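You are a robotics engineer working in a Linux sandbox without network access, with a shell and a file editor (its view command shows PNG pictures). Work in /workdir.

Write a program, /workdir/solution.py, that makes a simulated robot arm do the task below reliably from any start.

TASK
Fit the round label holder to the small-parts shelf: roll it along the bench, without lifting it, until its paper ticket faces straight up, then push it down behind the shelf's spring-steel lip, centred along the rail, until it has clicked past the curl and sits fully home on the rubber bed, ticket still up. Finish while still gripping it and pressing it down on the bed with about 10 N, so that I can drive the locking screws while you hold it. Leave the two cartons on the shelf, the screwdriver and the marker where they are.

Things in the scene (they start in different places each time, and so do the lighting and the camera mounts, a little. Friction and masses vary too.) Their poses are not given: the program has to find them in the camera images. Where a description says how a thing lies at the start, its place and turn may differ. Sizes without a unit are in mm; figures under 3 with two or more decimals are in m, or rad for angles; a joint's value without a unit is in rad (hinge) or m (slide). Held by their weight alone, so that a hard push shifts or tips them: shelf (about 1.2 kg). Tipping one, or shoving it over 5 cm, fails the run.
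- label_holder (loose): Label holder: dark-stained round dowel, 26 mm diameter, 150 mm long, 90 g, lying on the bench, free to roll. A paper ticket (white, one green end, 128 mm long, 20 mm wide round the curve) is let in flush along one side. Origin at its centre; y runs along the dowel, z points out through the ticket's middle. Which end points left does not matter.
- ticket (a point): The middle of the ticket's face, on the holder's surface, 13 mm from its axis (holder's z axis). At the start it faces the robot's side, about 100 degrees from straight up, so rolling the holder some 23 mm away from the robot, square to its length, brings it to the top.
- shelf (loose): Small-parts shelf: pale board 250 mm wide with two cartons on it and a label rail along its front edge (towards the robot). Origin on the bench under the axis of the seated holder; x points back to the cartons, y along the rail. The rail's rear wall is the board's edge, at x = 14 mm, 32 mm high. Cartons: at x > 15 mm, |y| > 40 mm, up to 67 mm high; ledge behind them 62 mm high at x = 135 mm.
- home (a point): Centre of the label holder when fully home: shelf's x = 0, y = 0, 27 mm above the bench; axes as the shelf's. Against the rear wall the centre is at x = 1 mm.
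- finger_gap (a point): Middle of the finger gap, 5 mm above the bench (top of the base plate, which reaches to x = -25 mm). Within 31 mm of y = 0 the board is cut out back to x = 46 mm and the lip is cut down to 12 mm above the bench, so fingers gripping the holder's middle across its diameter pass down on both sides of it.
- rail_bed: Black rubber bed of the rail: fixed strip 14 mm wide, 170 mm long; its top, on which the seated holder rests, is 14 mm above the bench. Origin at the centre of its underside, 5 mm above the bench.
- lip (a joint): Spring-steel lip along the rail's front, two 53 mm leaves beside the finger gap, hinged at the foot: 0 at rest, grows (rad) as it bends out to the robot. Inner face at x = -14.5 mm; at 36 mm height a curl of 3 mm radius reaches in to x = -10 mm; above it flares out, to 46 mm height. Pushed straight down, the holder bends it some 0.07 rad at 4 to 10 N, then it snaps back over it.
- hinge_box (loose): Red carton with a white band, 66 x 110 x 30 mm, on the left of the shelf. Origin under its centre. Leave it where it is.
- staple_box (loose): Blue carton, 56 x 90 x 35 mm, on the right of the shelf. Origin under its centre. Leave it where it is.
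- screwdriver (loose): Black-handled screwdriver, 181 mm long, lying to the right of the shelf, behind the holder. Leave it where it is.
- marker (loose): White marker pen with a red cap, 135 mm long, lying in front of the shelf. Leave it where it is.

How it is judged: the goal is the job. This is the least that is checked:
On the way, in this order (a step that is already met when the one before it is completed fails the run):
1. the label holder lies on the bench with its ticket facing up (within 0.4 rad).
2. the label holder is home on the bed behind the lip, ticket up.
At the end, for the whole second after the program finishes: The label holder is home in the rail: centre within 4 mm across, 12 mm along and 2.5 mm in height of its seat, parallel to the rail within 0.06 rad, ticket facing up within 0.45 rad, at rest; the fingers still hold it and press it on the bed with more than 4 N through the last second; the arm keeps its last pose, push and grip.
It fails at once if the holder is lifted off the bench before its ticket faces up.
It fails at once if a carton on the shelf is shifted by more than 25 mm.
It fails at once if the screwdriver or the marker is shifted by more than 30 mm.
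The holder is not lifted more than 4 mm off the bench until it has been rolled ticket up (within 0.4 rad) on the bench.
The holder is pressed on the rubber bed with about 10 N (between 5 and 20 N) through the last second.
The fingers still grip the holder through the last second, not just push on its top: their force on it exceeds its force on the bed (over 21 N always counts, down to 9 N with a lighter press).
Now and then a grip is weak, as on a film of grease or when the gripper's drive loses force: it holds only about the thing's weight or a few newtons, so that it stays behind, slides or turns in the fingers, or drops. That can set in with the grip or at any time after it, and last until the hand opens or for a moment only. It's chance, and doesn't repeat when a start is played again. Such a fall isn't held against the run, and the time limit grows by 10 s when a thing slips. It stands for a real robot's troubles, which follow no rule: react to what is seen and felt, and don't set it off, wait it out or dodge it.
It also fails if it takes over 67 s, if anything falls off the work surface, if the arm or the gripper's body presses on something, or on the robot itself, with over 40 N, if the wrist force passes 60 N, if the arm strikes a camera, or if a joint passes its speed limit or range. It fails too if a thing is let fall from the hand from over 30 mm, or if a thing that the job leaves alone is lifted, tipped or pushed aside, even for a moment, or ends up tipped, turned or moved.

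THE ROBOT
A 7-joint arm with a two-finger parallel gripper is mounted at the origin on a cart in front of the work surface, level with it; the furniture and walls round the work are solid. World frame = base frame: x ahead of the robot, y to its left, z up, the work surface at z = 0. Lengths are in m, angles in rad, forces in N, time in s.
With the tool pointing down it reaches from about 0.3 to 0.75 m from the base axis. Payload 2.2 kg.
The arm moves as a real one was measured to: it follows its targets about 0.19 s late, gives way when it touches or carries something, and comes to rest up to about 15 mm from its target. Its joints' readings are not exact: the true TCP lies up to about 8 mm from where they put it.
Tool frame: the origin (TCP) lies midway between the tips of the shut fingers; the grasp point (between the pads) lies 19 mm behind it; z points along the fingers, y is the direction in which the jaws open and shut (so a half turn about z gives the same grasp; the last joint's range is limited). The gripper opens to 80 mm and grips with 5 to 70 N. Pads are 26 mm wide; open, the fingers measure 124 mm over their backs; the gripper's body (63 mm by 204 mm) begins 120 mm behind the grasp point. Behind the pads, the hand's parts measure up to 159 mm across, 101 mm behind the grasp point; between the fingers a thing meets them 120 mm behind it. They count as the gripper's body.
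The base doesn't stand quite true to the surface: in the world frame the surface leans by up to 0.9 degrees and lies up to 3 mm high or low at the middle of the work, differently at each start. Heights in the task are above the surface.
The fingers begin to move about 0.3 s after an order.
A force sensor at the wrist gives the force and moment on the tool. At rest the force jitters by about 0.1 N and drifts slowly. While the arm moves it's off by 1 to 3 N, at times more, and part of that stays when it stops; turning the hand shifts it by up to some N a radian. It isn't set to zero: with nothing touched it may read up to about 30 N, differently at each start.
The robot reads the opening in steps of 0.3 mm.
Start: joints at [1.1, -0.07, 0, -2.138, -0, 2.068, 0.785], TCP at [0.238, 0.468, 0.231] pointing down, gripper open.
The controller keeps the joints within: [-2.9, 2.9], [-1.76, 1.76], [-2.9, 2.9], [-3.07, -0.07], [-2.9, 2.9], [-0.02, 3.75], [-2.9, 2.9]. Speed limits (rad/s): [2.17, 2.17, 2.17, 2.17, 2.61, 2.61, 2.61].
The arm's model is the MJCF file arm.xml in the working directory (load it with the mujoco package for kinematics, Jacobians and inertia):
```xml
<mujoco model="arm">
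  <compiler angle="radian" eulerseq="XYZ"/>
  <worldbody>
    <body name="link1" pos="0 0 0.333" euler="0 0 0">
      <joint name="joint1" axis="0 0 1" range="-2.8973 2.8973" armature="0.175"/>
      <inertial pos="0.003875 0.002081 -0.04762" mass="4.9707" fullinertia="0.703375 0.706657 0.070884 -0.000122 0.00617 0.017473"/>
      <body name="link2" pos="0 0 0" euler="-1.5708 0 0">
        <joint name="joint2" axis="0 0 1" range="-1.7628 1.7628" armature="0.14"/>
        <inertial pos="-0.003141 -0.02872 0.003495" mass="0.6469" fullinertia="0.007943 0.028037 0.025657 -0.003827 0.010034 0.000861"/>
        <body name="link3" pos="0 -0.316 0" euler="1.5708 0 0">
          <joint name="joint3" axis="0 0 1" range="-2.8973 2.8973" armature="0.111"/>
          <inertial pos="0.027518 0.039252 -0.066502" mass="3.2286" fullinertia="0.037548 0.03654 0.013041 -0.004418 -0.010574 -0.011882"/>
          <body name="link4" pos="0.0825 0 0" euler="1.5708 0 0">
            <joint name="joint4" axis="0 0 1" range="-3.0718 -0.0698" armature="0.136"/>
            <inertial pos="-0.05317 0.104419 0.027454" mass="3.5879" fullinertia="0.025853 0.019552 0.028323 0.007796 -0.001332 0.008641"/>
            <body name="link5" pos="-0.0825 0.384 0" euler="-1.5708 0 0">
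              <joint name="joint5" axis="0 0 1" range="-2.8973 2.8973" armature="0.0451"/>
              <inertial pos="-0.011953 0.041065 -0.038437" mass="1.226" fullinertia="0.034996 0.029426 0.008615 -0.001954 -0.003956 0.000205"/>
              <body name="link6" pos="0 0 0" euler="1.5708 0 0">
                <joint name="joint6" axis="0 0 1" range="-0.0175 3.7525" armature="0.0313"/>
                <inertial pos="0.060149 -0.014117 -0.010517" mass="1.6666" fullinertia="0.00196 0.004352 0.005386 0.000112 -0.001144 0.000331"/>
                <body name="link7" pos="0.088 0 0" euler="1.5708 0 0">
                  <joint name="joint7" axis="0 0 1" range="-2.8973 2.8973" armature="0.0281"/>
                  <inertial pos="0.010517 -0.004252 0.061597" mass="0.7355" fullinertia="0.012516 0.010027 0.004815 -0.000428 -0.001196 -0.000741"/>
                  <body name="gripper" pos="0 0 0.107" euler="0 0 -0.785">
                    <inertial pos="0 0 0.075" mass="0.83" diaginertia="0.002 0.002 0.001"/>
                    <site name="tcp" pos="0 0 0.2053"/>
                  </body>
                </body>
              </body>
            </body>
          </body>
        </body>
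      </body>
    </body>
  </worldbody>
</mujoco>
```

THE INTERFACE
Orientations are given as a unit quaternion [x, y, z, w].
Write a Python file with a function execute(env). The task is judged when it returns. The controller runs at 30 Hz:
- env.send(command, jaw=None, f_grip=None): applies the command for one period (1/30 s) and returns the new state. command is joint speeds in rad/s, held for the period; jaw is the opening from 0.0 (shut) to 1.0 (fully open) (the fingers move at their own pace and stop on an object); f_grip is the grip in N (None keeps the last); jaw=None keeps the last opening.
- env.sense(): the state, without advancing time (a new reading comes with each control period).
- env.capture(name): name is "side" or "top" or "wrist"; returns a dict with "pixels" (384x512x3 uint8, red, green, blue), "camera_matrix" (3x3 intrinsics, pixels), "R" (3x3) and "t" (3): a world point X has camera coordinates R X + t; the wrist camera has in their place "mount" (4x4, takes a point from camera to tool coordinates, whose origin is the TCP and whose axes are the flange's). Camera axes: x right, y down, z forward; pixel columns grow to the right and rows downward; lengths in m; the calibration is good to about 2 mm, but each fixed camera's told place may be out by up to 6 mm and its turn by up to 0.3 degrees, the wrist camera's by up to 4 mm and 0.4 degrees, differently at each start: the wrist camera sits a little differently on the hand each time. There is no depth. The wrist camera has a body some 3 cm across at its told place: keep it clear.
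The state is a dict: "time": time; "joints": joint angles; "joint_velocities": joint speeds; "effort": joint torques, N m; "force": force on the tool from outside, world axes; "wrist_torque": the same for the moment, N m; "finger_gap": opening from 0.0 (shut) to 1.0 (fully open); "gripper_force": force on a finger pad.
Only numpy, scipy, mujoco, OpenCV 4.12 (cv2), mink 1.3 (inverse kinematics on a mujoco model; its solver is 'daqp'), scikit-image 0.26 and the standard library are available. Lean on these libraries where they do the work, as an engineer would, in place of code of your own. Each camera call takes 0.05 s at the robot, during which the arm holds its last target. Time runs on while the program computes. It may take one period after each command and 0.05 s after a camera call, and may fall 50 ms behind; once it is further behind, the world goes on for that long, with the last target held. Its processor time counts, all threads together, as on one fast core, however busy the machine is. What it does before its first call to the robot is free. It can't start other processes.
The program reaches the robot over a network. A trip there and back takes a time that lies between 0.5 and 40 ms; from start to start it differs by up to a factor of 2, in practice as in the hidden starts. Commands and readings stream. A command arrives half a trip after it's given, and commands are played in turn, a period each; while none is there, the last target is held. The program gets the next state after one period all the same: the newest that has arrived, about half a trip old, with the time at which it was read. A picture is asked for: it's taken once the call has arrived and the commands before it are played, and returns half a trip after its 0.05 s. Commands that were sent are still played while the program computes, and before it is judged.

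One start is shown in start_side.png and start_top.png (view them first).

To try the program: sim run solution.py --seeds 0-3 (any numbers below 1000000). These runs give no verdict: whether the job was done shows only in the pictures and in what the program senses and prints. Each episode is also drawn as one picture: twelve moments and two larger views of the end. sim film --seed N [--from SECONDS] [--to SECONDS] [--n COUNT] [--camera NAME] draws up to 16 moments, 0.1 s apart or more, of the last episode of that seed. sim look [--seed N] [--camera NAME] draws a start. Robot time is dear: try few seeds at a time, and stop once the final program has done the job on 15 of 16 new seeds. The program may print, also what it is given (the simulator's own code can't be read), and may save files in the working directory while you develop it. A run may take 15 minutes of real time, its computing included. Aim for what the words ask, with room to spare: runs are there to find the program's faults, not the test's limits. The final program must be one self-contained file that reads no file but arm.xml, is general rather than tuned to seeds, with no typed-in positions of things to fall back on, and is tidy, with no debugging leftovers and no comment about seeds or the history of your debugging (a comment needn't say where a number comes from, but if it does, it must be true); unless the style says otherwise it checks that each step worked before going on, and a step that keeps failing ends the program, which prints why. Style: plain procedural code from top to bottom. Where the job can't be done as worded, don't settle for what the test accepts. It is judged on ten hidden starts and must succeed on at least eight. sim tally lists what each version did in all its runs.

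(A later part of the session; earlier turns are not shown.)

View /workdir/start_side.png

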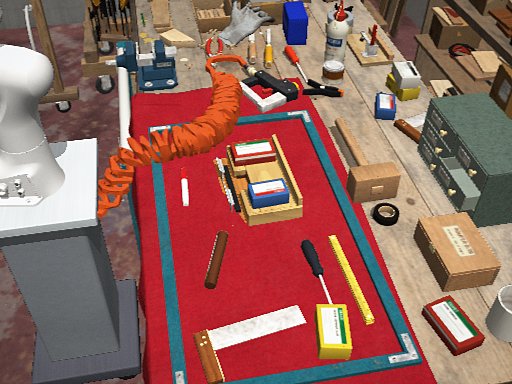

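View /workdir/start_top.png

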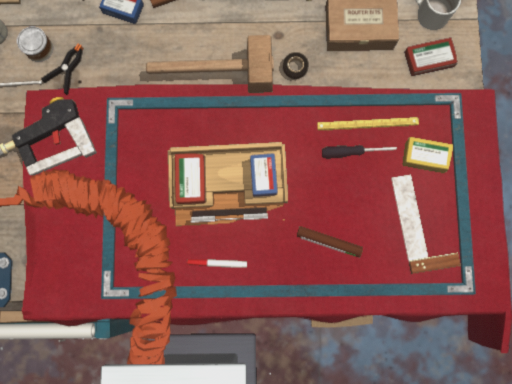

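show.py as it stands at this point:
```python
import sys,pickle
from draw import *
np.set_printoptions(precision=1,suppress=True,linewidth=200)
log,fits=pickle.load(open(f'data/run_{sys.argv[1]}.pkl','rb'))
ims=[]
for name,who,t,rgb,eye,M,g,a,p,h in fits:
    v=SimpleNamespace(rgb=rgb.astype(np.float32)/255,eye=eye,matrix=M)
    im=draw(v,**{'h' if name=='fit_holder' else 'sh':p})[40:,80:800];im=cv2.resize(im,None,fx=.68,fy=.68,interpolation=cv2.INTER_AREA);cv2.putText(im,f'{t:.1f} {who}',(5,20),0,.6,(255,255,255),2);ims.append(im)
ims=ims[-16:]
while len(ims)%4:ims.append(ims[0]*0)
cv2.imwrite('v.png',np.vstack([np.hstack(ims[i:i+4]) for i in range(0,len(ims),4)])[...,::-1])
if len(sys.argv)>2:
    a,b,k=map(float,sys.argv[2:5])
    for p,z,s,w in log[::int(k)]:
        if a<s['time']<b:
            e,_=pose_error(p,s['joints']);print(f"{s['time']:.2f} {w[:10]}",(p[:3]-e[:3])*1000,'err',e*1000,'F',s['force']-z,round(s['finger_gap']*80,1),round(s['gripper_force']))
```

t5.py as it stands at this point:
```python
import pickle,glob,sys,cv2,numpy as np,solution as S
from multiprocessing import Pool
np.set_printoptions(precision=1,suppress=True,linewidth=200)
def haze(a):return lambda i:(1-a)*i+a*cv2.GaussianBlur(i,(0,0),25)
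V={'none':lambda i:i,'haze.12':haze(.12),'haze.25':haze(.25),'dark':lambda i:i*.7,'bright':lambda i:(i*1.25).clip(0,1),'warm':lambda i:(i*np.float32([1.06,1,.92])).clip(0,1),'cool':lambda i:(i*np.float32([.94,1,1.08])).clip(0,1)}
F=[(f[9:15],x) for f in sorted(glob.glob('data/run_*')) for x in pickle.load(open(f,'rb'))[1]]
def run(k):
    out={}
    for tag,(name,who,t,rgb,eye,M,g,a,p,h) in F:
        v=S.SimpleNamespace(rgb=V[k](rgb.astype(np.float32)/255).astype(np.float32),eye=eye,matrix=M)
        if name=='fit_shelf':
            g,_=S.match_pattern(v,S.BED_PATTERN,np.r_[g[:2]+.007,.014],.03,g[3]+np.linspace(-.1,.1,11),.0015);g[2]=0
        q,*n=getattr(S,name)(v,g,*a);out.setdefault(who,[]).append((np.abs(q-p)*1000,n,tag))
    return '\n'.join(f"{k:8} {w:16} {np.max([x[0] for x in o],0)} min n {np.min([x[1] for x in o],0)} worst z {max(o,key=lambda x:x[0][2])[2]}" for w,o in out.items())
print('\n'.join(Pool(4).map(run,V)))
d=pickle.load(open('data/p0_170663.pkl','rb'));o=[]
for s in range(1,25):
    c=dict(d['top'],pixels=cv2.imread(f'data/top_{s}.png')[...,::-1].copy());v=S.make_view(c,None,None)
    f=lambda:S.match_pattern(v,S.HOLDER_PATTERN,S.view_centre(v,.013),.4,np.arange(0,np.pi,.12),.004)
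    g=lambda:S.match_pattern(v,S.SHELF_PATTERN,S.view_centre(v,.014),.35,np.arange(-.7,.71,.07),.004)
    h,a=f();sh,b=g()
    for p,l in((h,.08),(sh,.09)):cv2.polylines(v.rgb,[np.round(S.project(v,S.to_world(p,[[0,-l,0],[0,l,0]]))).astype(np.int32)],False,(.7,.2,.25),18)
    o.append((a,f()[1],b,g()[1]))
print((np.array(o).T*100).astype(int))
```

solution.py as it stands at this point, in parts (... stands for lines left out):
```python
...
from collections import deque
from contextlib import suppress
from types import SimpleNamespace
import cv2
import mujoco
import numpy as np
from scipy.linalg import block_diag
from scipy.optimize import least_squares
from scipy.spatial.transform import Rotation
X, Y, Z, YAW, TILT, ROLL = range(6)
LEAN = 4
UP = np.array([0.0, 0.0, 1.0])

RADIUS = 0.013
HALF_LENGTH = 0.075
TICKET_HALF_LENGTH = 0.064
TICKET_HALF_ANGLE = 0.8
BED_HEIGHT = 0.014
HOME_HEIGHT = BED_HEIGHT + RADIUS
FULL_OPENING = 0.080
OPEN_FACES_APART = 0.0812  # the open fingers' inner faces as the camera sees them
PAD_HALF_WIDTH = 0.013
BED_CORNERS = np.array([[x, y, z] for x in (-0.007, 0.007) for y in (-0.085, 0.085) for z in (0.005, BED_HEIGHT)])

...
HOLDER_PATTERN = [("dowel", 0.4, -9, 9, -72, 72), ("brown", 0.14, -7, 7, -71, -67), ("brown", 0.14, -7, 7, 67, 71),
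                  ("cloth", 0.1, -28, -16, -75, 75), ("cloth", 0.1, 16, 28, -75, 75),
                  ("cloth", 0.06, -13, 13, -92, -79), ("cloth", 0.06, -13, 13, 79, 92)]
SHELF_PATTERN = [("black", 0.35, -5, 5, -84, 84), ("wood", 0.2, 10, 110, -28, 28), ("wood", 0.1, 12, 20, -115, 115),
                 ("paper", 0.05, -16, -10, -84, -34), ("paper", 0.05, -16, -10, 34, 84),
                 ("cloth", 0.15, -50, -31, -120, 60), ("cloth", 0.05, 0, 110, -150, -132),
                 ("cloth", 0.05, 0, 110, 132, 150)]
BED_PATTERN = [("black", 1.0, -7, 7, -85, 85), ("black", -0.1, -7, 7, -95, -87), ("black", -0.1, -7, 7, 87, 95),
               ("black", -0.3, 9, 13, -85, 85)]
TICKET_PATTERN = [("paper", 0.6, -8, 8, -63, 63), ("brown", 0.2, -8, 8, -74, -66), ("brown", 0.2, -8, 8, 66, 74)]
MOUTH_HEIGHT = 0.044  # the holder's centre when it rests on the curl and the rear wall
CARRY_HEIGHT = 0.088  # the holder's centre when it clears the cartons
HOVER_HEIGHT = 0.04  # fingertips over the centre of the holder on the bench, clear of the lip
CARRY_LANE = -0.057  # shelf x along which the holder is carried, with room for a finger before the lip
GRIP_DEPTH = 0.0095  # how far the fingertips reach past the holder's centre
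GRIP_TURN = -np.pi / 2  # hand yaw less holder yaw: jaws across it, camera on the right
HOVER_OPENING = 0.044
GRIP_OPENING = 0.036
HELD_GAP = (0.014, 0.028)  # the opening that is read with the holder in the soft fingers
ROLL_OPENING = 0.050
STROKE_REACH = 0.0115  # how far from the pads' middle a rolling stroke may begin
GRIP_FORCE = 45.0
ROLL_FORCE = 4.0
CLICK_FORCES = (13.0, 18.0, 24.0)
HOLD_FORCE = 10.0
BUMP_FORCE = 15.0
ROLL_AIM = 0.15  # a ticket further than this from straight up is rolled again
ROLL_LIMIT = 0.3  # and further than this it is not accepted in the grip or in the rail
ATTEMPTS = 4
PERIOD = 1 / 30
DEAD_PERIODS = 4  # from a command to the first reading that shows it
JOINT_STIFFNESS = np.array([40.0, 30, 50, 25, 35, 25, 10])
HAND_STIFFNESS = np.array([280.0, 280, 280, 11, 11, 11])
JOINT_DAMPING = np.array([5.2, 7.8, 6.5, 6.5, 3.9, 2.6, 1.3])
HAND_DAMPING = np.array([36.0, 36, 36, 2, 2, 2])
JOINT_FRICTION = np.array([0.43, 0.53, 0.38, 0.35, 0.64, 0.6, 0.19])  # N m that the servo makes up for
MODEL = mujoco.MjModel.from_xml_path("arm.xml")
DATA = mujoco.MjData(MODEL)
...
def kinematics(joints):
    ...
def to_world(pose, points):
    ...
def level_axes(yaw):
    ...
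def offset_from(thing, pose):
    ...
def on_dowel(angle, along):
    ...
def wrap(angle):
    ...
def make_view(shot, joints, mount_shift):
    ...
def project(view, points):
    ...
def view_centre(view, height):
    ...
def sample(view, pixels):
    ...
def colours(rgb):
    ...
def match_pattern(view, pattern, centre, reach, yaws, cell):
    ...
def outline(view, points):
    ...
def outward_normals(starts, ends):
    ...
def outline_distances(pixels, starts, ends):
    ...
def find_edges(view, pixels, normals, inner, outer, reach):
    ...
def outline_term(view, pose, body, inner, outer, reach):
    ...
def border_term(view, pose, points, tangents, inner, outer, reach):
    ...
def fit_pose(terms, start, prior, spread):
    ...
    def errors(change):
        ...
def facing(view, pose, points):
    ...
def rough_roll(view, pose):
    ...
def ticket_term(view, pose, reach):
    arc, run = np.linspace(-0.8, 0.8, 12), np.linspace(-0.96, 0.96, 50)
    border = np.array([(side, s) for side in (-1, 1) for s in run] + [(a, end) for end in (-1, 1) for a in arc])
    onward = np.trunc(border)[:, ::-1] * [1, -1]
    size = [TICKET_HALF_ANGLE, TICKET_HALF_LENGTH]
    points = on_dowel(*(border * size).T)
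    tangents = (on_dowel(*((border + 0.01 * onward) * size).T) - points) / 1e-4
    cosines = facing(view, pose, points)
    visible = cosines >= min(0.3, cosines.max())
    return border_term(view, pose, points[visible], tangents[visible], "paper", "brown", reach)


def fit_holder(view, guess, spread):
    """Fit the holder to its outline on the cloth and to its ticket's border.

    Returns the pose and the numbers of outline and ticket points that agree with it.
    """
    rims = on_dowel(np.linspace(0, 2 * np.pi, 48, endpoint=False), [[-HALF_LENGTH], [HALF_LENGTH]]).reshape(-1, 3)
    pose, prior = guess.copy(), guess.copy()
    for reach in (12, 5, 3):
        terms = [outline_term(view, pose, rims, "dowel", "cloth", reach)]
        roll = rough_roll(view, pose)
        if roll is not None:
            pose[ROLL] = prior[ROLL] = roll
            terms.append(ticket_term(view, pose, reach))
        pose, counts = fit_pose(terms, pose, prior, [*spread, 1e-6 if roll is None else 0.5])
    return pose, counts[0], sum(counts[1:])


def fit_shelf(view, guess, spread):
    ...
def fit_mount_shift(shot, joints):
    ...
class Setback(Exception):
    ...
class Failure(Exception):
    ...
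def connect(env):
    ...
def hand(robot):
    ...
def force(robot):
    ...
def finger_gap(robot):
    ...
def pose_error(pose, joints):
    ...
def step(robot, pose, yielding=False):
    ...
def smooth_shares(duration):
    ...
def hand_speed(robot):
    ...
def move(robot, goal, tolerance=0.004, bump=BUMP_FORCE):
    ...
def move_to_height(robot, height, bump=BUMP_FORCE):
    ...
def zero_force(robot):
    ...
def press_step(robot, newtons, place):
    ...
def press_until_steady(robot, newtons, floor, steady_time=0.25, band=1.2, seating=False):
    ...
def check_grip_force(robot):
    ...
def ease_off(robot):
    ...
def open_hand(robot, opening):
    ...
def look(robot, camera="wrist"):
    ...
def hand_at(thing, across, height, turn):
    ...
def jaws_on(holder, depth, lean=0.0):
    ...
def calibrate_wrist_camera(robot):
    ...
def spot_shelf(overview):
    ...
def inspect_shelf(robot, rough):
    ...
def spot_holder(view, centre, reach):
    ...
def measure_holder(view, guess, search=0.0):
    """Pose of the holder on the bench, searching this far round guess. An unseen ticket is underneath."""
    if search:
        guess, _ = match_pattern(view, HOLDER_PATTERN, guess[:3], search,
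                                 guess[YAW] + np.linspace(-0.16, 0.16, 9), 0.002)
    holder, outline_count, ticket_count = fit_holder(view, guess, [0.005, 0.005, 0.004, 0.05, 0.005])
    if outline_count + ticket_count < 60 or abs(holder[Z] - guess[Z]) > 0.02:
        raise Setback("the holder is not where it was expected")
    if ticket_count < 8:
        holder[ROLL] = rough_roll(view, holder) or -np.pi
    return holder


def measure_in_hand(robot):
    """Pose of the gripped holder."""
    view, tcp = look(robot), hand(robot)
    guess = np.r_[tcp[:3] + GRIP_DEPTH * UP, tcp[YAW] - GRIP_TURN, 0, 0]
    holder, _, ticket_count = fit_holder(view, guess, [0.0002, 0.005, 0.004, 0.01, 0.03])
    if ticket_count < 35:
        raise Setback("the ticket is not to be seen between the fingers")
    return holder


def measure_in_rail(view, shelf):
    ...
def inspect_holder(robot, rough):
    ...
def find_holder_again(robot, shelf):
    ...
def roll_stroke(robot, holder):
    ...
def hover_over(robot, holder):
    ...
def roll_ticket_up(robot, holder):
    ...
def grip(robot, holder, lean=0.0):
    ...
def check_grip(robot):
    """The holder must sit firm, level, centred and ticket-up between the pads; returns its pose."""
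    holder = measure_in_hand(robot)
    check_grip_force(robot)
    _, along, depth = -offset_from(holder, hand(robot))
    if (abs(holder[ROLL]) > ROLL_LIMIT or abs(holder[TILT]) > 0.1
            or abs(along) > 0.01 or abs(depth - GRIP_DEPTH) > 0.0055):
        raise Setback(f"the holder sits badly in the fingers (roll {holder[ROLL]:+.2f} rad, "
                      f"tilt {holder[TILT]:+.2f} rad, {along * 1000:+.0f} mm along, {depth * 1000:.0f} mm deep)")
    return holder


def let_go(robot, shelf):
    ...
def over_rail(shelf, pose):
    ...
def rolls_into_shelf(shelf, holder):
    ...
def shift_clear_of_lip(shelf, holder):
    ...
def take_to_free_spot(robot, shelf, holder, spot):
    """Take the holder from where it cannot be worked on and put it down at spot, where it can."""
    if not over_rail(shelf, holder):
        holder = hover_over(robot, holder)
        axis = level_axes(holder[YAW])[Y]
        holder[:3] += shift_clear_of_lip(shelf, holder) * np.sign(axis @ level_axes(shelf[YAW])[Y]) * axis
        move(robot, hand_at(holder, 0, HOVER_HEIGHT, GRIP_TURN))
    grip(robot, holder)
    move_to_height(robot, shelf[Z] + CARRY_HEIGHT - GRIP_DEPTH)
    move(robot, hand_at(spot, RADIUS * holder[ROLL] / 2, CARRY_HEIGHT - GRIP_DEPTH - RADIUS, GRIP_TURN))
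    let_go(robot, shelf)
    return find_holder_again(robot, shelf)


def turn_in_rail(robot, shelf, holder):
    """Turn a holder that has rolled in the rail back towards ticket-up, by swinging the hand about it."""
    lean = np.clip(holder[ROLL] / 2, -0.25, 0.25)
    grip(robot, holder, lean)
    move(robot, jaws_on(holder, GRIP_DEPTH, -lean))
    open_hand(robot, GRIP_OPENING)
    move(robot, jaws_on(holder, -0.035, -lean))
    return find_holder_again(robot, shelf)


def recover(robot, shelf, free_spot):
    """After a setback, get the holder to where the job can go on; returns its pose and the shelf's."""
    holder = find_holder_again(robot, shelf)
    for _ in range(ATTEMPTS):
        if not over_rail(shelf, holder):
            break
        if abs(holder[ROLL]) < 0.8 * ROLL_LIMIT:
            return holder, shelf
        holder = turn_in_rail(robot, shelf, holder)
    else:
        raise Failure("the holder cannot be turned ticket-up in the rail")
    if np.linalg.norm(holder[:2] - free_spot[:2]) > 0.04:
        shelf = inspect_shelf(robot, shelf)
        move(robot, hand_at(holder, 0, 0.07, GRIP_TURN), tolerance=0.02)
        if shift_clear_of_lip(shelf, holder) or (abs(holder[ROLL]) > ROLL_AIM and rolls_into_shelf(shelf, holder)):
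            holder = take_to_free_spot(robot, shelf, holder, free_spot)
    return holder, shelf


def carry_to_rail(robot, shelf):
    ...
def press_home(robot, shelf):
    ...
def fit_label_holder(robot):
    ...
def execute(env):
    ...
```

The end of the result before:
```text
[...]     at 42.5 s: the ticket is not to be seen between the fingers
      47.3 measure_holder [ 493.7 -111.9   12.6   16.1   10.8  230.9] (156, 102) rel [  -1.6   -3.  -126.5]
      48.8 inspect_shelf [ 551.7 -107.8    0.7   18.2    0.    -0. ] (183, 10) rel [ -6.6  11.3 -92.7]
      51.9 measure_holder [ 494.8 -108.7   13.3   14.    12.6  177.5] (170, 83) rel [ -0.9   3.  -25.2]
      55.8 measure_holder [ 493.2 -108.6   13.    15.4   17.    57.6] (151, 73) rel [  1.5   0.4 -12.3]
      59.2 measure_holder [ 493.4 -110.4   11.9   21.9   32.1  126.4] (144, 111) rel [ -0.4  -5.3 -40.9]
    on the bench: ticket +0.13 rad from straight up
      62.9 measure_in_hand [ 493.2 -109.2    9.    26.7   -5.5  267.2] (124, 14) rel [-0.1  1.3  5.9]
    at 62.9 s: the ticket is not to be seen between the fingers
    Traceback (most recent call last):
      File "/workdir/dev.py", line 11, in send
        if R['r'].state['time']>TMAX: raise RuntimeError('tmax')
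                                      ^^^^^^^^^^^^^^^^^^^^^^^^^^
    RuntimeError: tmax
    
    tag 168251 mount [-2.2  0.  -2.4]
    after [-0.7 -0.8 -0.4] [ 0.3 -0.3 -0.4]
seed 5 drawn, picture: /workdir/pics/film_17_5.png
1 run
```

```bash
cd /workdir; python show.py 168251 27.6 35 6; python - <<'E'
import pickle,cv2,numpy as np
np.set_printoptions(precision=2,suppress=True,linewidth=200)
f=pickle.load(open('/workdir/data/run_168251.pkl','rb'))[1][-1]
for r in(110,190):print(cv2.cvtColor(f[3][r:r+1,185:255:3].astype(np.float32)/255,cv2.COLOR_RGB2HSV)[0].T)
E
```

View /workdir/v.png

```text
27.77 zero_force [ 551.3 -108.2   76.7] err [ 0.6  0.4 -0.8  0.4 -1.   4.3] F [-0.4 -0.6 -0.3] 44.1 0
27.97 move [ 551.2 -108.2   76.6] err [ 0.7  0.4 -0.9  0.3  2.   4.3] F [ 0.2  0.  -0.1] 44.1 0
28.17 move [ 549.  -106.6   75.7] err [ 3.7 -1.4 -2.2 -2.9 21.5  2.4] F [-0.8  0.1  0. ] 44.1 0
28.37 move [ 549.2 -103.6   71.6] err [ 5.1 -4.7 -2.7 -9.4 31.3 -4.1] F [ 0.1  0.  -0.2] 36.2 0
28.57 move [ 553.1 -106.5   65.5] err [ 3.  -2.2 -1.8 -6.9 29.2 -1.5] F [ 0.2  0.8 -0.1] 35.9 0
28.77 move [ 556.  -108.    60.3] err [ 1.3 -1.  -0.1 -5.5 15.9 -0.2] F [-0.2 -0.3 -0.9] 35.9 0
28.97 move [ 557.6 -107.6   60. ] err [ 0.  -1.4 -0.8 -3.3  4.7 -0.9] F [ 1.4 -0.1 -0.9] 35.9 0
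29.17 move [ 557.8 -108.    60.5] err [-0.6 -1.1 -2.7 -1.5  4.3 -1.3] F [ 0.7  0.  -0.6] 35.9 0
29.37 move [ 555.2 -108.1   56.2] err [-0.  -1.  -6.6 -1.6 -3.5 -0.8] F [ 0.4 -0.1 -0. ] 35.9 0
29.57 move [ 550.9 -108.2   43.4] err [ 1.4 -0.9 -4.7 -1.5 -6.9 -0.4] F [ 1.7  0.1 -0.3] 35.9 0
29.77 move [ 549.5 -108.5   34.2] err [ 1.3 -0.7 -1.3 -0.9 -3.5 -0.4] F [ 0.4  0.1 -1.7] 35.9 0
29.97 move [ 549.9 -108.6   33.6] err [ 0.9 -0.6 -1.1 -0.5 -1.7 -0.2] F [ 1.3 -0.1 -0.6] 35.9 0
30.17 move [ 549.9 -108.7   33.6] err [ 0.9 -0.5 -1.1 -0.3 -1.7 -0.2] F [ 1.2 -0.1 -0.5] 35.9 0
30.37 move [ 549.9 -108.8   33.6] err [ 0.9 -0.4 -1.1 -0.2 -1.7 -0.1] F [ 1.2  0.4 -0.5] 35.9 0
30.57 move [ 550.1 -108.9   33.3] err [ 0.7 -0.3 -0.8 -0.1 -1.2 -0.2] F [ 1.5  0.3 -0.3] 35.9 0
30.77 move [ 550.1 -108.9   33. ] err [ 0.7 -0.3 -0.4 -0.1 -1.1 -0.1] F [ 1.5  0.3 -0.4] 35.9 0
30.97 grip [ 550.2 -109.    32.9] err [ 0.6 -0.2 -0.3 -0.  -0.9 -0.1] F [ 1.3  0.2 -0.6] 35.9 0
31.17 grip [ 550.2 -109.    32.8] err [ 0.5 -0.2 -0.3  0.  -0.7 -0.1] F [ 1.3  0.1 -0.5] 35.9 0
31.37 grip [ 553.2 -109.4   32.5] err [-2.5  0.2 -0.   1.2  8.5 -0.5] F [1.6 1.2 0.9] 22.8 45
31.57 move [ 553.2 -109.4   32.5] err [-2.5  0.2 -0.   1.3  7.8 -0.5] F [1.2 1.3 0.6] 22.8 45
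31.77 move [ 553.2 -109.4   32.5] err [-2.3  0.2 -0.   1.5 -6.2 -0.5] F [2.  0.8 0.2] 22.8 45
31.97 move [ 553.4 -110.2   32.5] err [ -2.1   1.    0.    4.8 -25.9   0.6] F [2.6 2.3 0.3] 22.8 45
32.17 move [ 553.9 -112.9   32.5] err [ -2.    3.8   0.1   7.1 -32.3   3.2] F [ 1.8  0.6 -0.9] 22.8 45
32.37 move [ 554.6 -113.2   32.7] err [ -1.8   4.1  -0.2   8.3 -36.9   2.9] F [ 2.6  0.7 -0.4] 22.8 45
32.57 move [ 555.3 -112.3   32.9] err [ -1.6   3.2  -0.3   8.6 -37.9   2.4] F [1.6 0.4 0.8] 22.8 45
32.77 move [ 556.2 -111.5   32.7] err [ -1.7   2.4  -0.2   7.5 -31.6   1.3] F [ 1.3 -0.2 -0.4] 22.8 45
32.97 move [ 557.  -110.7   32.6] err [ -1.9   1.6  -0.1   5.8 -20.8   0.4] F [1.  0.6 1. ] 22.8 45
33.17 move [ 557.5 -110.2   32.5] err [-2.1  1.1 -0.   3.3 -8.5 -0.4] F [1.  0.  0.6] 22.8 45
33.37 move [ 557.6 -110.    32.5] err [-2.2  0.9 -0.   0.8  0.1 -0.7] F [1.1 0.1 0.7] 22.8 45
33.57 open_hand [ 557.6 -110.1   32.6] err [-2.1  1.  -0.  -1.1  1.2 -0.5] F [1.6 0.8 0.3] 22.8 45
33.77 open_hand [ 557.6 -110.    32.6] err [-2.2  0.9 -0.  -1.6  2.1 -0. ] F [ 1.7 -0.3  0.5] 23.7 13
33.97 move [ 553.  -109.4   29.7] err [ 2.5  0.3  2.9 -2.8 -5.2  1.7] F [-0. -0.  1.] 35.4 1
34.17 move [ 553.4 -109.3   31.1] err [ 1.2  0.2  5.2  0.  -3.2  0.2] F [-1.3  0.7  0. ] 35.9 0
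34.37 move [ 554.1 -110.2   41.5] err [-2.8  1.1  7.2  2.6  2.5 -0.3] F [-1.9  0.3 -0.2] 35.9 0
34.57 move [ 550.1 -109.8   59.1] err [-2.8  0.5  5.2  1.   2.4 -1.6] F [-1.4  0.7  0.4] 35.9 0
34.77 move [ 545.5 -108.3   72. ] err [-0.6 -1.   2.1 -2.   2.  -1.7] F [-0.8 -0.7  1. ] 35.9 0
34.97 move [ 543.8 -108.4   74.6] err [ 0.6 -1.   1.  -2.3 -0.4 -0.6] F [-1.6  0.4  0.3] 35.9 0
[[145.3  145.36 143.38 143.36 143.01 142.56 142.27 142.13 144.22 144.97 144.3  144.08  78.11  24.41  26.04  25.    11.49 352.67 353.08 353.13 353.13 353.64 352.99 352.44]
 [  0.9    0.9    0.79   0.74   0.72   0.62   0.61   0.72   0.85   0.85   0.88   0.87   0.5    0.63   0.63   0.63   0.65   0.76   0.75   0.76   0.75   0.76   0.78   0.78]
 [  0.73   0.73   0.77   0.79   0.8    0.84   0.84   0.77   0.75   0.74   0.71   0.71   0.42   0.37   0.33   0.3    0.28   0.68   0.68   0.68   0.68   0.68   0.69   0.68]]
[[120.   180.   180.   180.   180.   200.   200.   180.   200.   180.   200.   200.    24.    25.71  26.18  25.53  25.   354.5  354.24 354.24 354.29 354.19 354.72 353.81]
 [  0.01   0.01   0.01   0.01   0.01   0.01   0.01   0.01   0.01   0.01   0.01   0.01   0.02   0.62   0.63   0.61   0.55   0.71   0.73   0.72   0.73   0.72   0.72   0.72]
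 [  0.91   0.9    0.91   0.91   0.91   0.91   0.91   0.91   0.91   0.91   0.91   0.91   0.8    0.4    0.34   0.3    0.25   0.67   0.67   0.68   0.68   0.68   0.68   0.68]]
```

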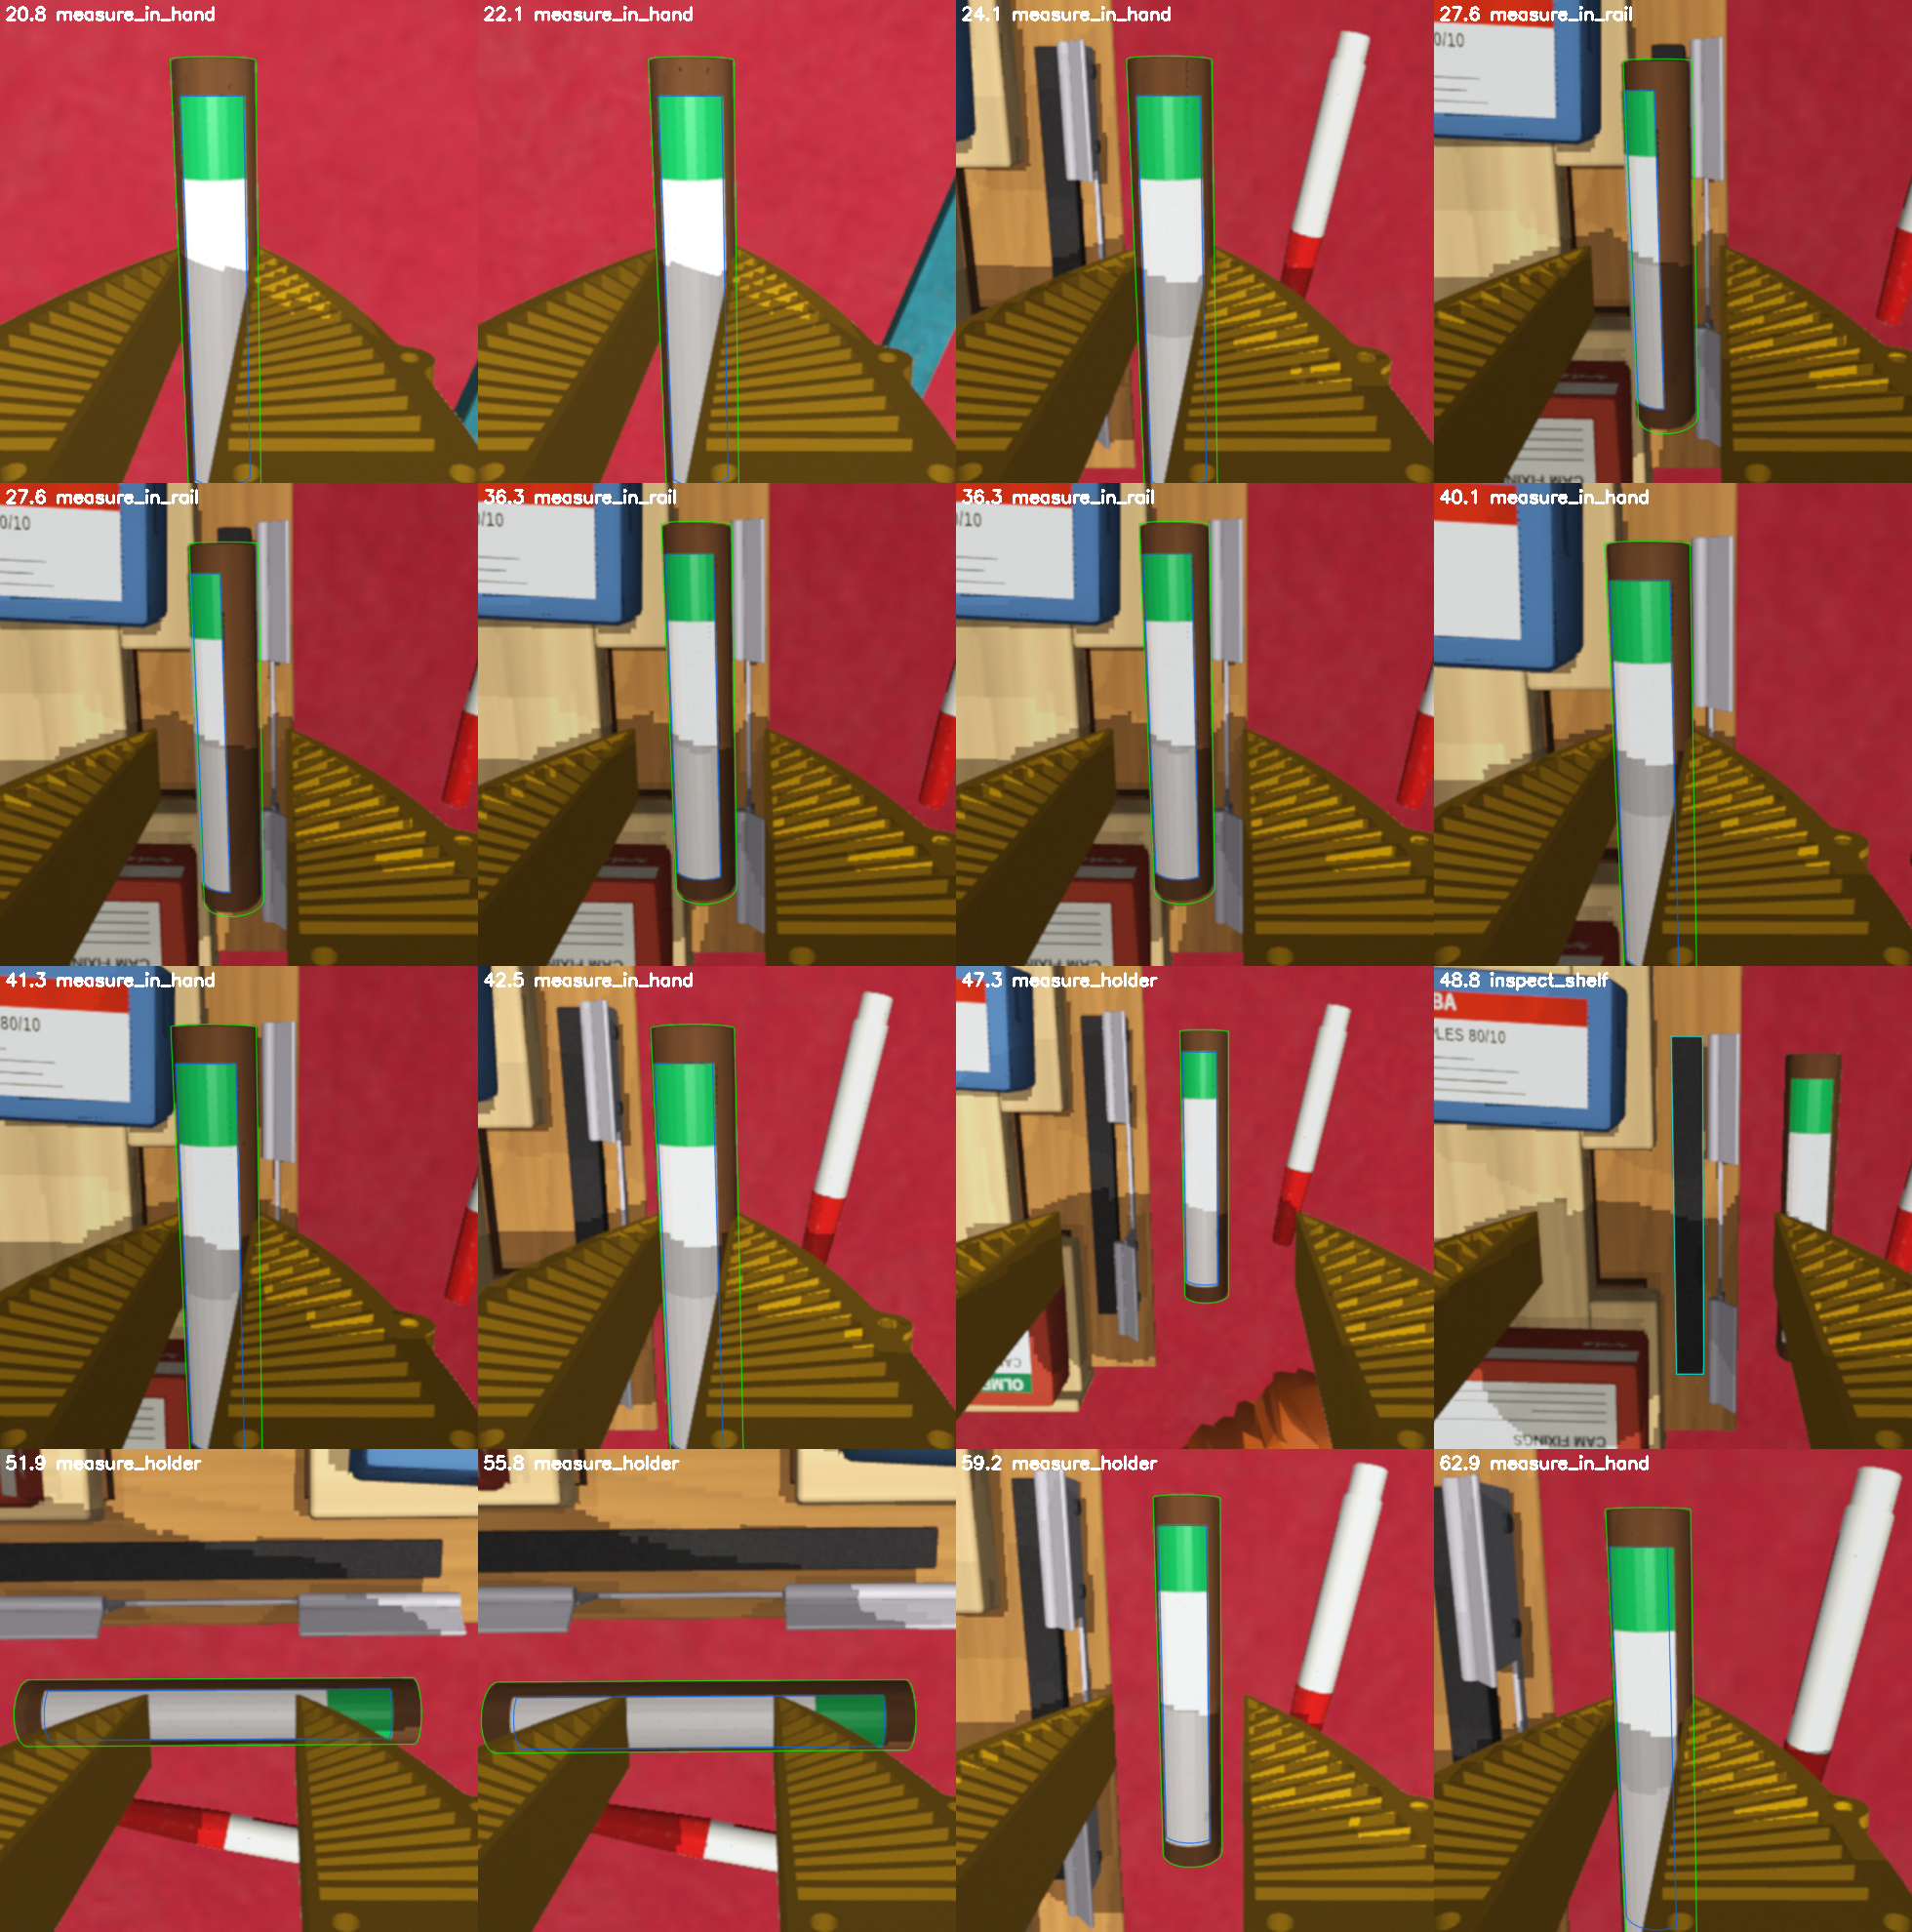

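```bash
cd /workdir; python - <<'E'
s=open('solution.py').read()
def rep(a,b):
    global s
    assert a in s,a
    s=s.replace(a,b)
def between(a,b,new):
    global s
    i=s.index(a);j=s.index(b,i) if b else len(s);s=s[:i]+new+s[j:]
rep("            pose[ROLL] = prior[ROLL] = roll\n","            if abs(roll - pose[ROLL]) > 0.2:\n                pose[ROLL] = prior[ROLL] = roll\n")
rep('return border_term(view, pose, points[visible], tangents[visible], "paper", "brown", reach)','return border_term(view, pose, points[visible] * TICKET_SWELL, tangents[visible], "paper", "brown", reach)')
rep("TICKET_HALF_ANGLE = 0.8\n","TICKET_HALF_ANGLE = 0.010 / RADIUS\nTICKET_SWELL = np.array([1.03, 1, 1.03])  # the paper stands a little proud of the wood\n")
between("def turn_in_rail","def recover",'''def adjust_in_rail(robot, shelf, holder):
    """Turn and slide a holder that lies in the rail towards ticket-up and centred, as far as the finger gap allows."""
    along = offset_from(shelf, holder)[Y]
    lean, slide = np.clip(holder[ROLL] / 2, -0.25, 0.25), np.clip(along / 2, -0.01, 0.01)
    axis = np.r_[level_axes(shelf[YAW])[Y], 0, 0, 0]
    start, end = holder + (slide - along) * axis, holder - (slide + along) * axis
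    grip(robot, start, lean)
    move(robot, jaws_on(end, GRIP_DEPTH, -lean))
    open_hand(robot, GRIP_OPENING)
    move(robot, jaws_on(end, -0.035, -lean))
    return find_holder_again(robot, shelf)


''')
rep("holder = turn_in_rail(","holder = adjust_in_rail(")
rep("if abs(holder[ROLL]) < 0.8 * ROLL_LIMIT:","if abs(holder[ROLL]) < 0.8 * ROLL_LIMIT and abs(offset_from(shelf, holder)[Y]) < 0.012:")
rep("cannot be turned ticket-up in the rail","cannot be put right in the rail")
rep('''            if not over_rail(shelf, holder):
                holder = roll_ticket_up(robot, holder)
            grip(robot, holder)
            if np.linalg.norm(holder[:2] - shelf[:2]) > 0.006:
                carry_to_rail(robot, shelf)
''','''            if over_rail(shelf, holder):
                grip(robot, holder)
                holder[:3] -= offset_from(shelf, holder)[Y] * level_axes(shelf[YAW])[Y]
                move(robot, jaws_on(holder, GRIP_DEPTH))
            else:
                holder = roll_ticket_up(robot, holder)
                grip(robot, holder)
                carry_to_rail(robot, shelf)
''')
open('solution.py','w').write(s)
E
cat > t6.py <<'E'
import pickle,glob,numpy as np,solution as S
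from multiprocessing import Pool
np.set_printoptions(precision=1,suppress=True,linewidth=200)
F=[x for f in sorted(glob.glob('data/run_*')) for x in pickle.load(open(f,'rb'))[1] if x[0]=='fit_holder']
def run(k):
    S.TICKET_SWELL=np.array([k[0],1,k[0]]);S.TICKET_HALF_ANGLE=k[1];o={}
    for name,who,t,rgb,eye,M,g,a,p,h in F:
        v=S.SimpleNamespace(rgb=rgb.astype(np.float32)/255,eye=eye,matrix=M);q,n,m=S.fit_holder(v,g,*a)
        key=('hand+outline' if n>100 else 'hand') if who=='measure_in_hand' else 'hover' if m>105 and -.045<p[2]-h[2]<-.03 and n else 'touch' if abs(p[2]-h[2]+.013)<.003 else 0
        if key:o.setdefault(key,[]).append(((q[2]-(p[2] if key=='hover' else h[2]))*1000,q[4]*1000,m))
    return f"{k} "+' | '.join(f"{w} {np.mean(x,0)} sd{np.std(x,0)[0]:.1f} min{np.min(x,0)[2]:.0f}" for w,x in sorted(o.items()))
print('\n'.join(Pool(4).map(run,[(1,.8),(1,.82),(1.02,.785),(1.03,.77),(1.03,.78),(1.04,.77),(1.05,.75),(1.05,.77)])))
E
OMP_NUM_THREADS=1 python t6.py
```

```text
(1, 0.8) hand [ 9.7  2.8 79.2] sd3.3 min22 | hand+outline [ 8.5 10.  82. ] sd0.8 min56 | hover [ -0.   16.6 112. ] sd0.1 min112 | touch [-12.6   8.3  35.6] sd0.6 min24
(1, 0.82) hand [ 8.1  2.4 78.6] sd2.0 min22 | hand+outline [ 7.7  6.7 82.1] sd0.6 min48 | hover [ -0.6  23.3 112. ] sd0.1 min112 | touch [-12.7   7.9  34.1] sd0.7 min24
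(1.02, 0.785) hand [ 8.9  2.2 79.1] sd2.8 min22 | hand+outline [ 8.1  7.9 82.3] sd0.7 min65 | hover [ -0.2  19.2 112. ] sd0.0 min112 | touch [-12.7   8.8  39.4] sd0.7 min25
(1.03, 0.77) hand [ 9.2  2.5 79.1] sd3.0 min22 | hand+outline [ 8.4  9.4 82.5] sd0.7 min70 | hover [ -0.1  17.6 112. ] sd0.0 min112 | touch [-12.8  10.3  39.8] sd0.7 min25
(1.03, 0.78) hand [ 8.2  4.5 79.4] sd3.2 min22 | hand+outline [ 7.9  6.8 82.6] sd0.6 min72 | hover [ -0.4  21.2 112. ] sd0.0 min112 | touch [-12.7   9.2  38.5] sd0.7 min25
(1.04, 0.77) hand [ 8.2  4.6 79.2] sd2.7 min22 | hand+outline [ 7.9  6.6 83.5] sd0.6 min79 | hover [ -0.4  21.3 112.1] sd0.0 min112 | touch [-12.8   8.8  38.6] sd0.7 min25
(1.05, 0.75) hand [ 9.1  2.8 78.9] sd2.8 min21 | hand+outline [ 8.3  9.5 80.9] sd0.7 min17 | hover [ -0.1  17.5 112.2] sd0.0 min112 | touch [-12.8   9.   40.2] sd0.7 min26
(1.05, 0.77) hand [ 7.3  3.1 79.9] sd2.0 min22 | hand+outline [ 7.3  4.5 81.2] sd0.8 min13 | hover [ -0.7  24.9 112.1] sd0.1 min112 | touch [-12.8   8.8  36.4] sd0.7 min26
```

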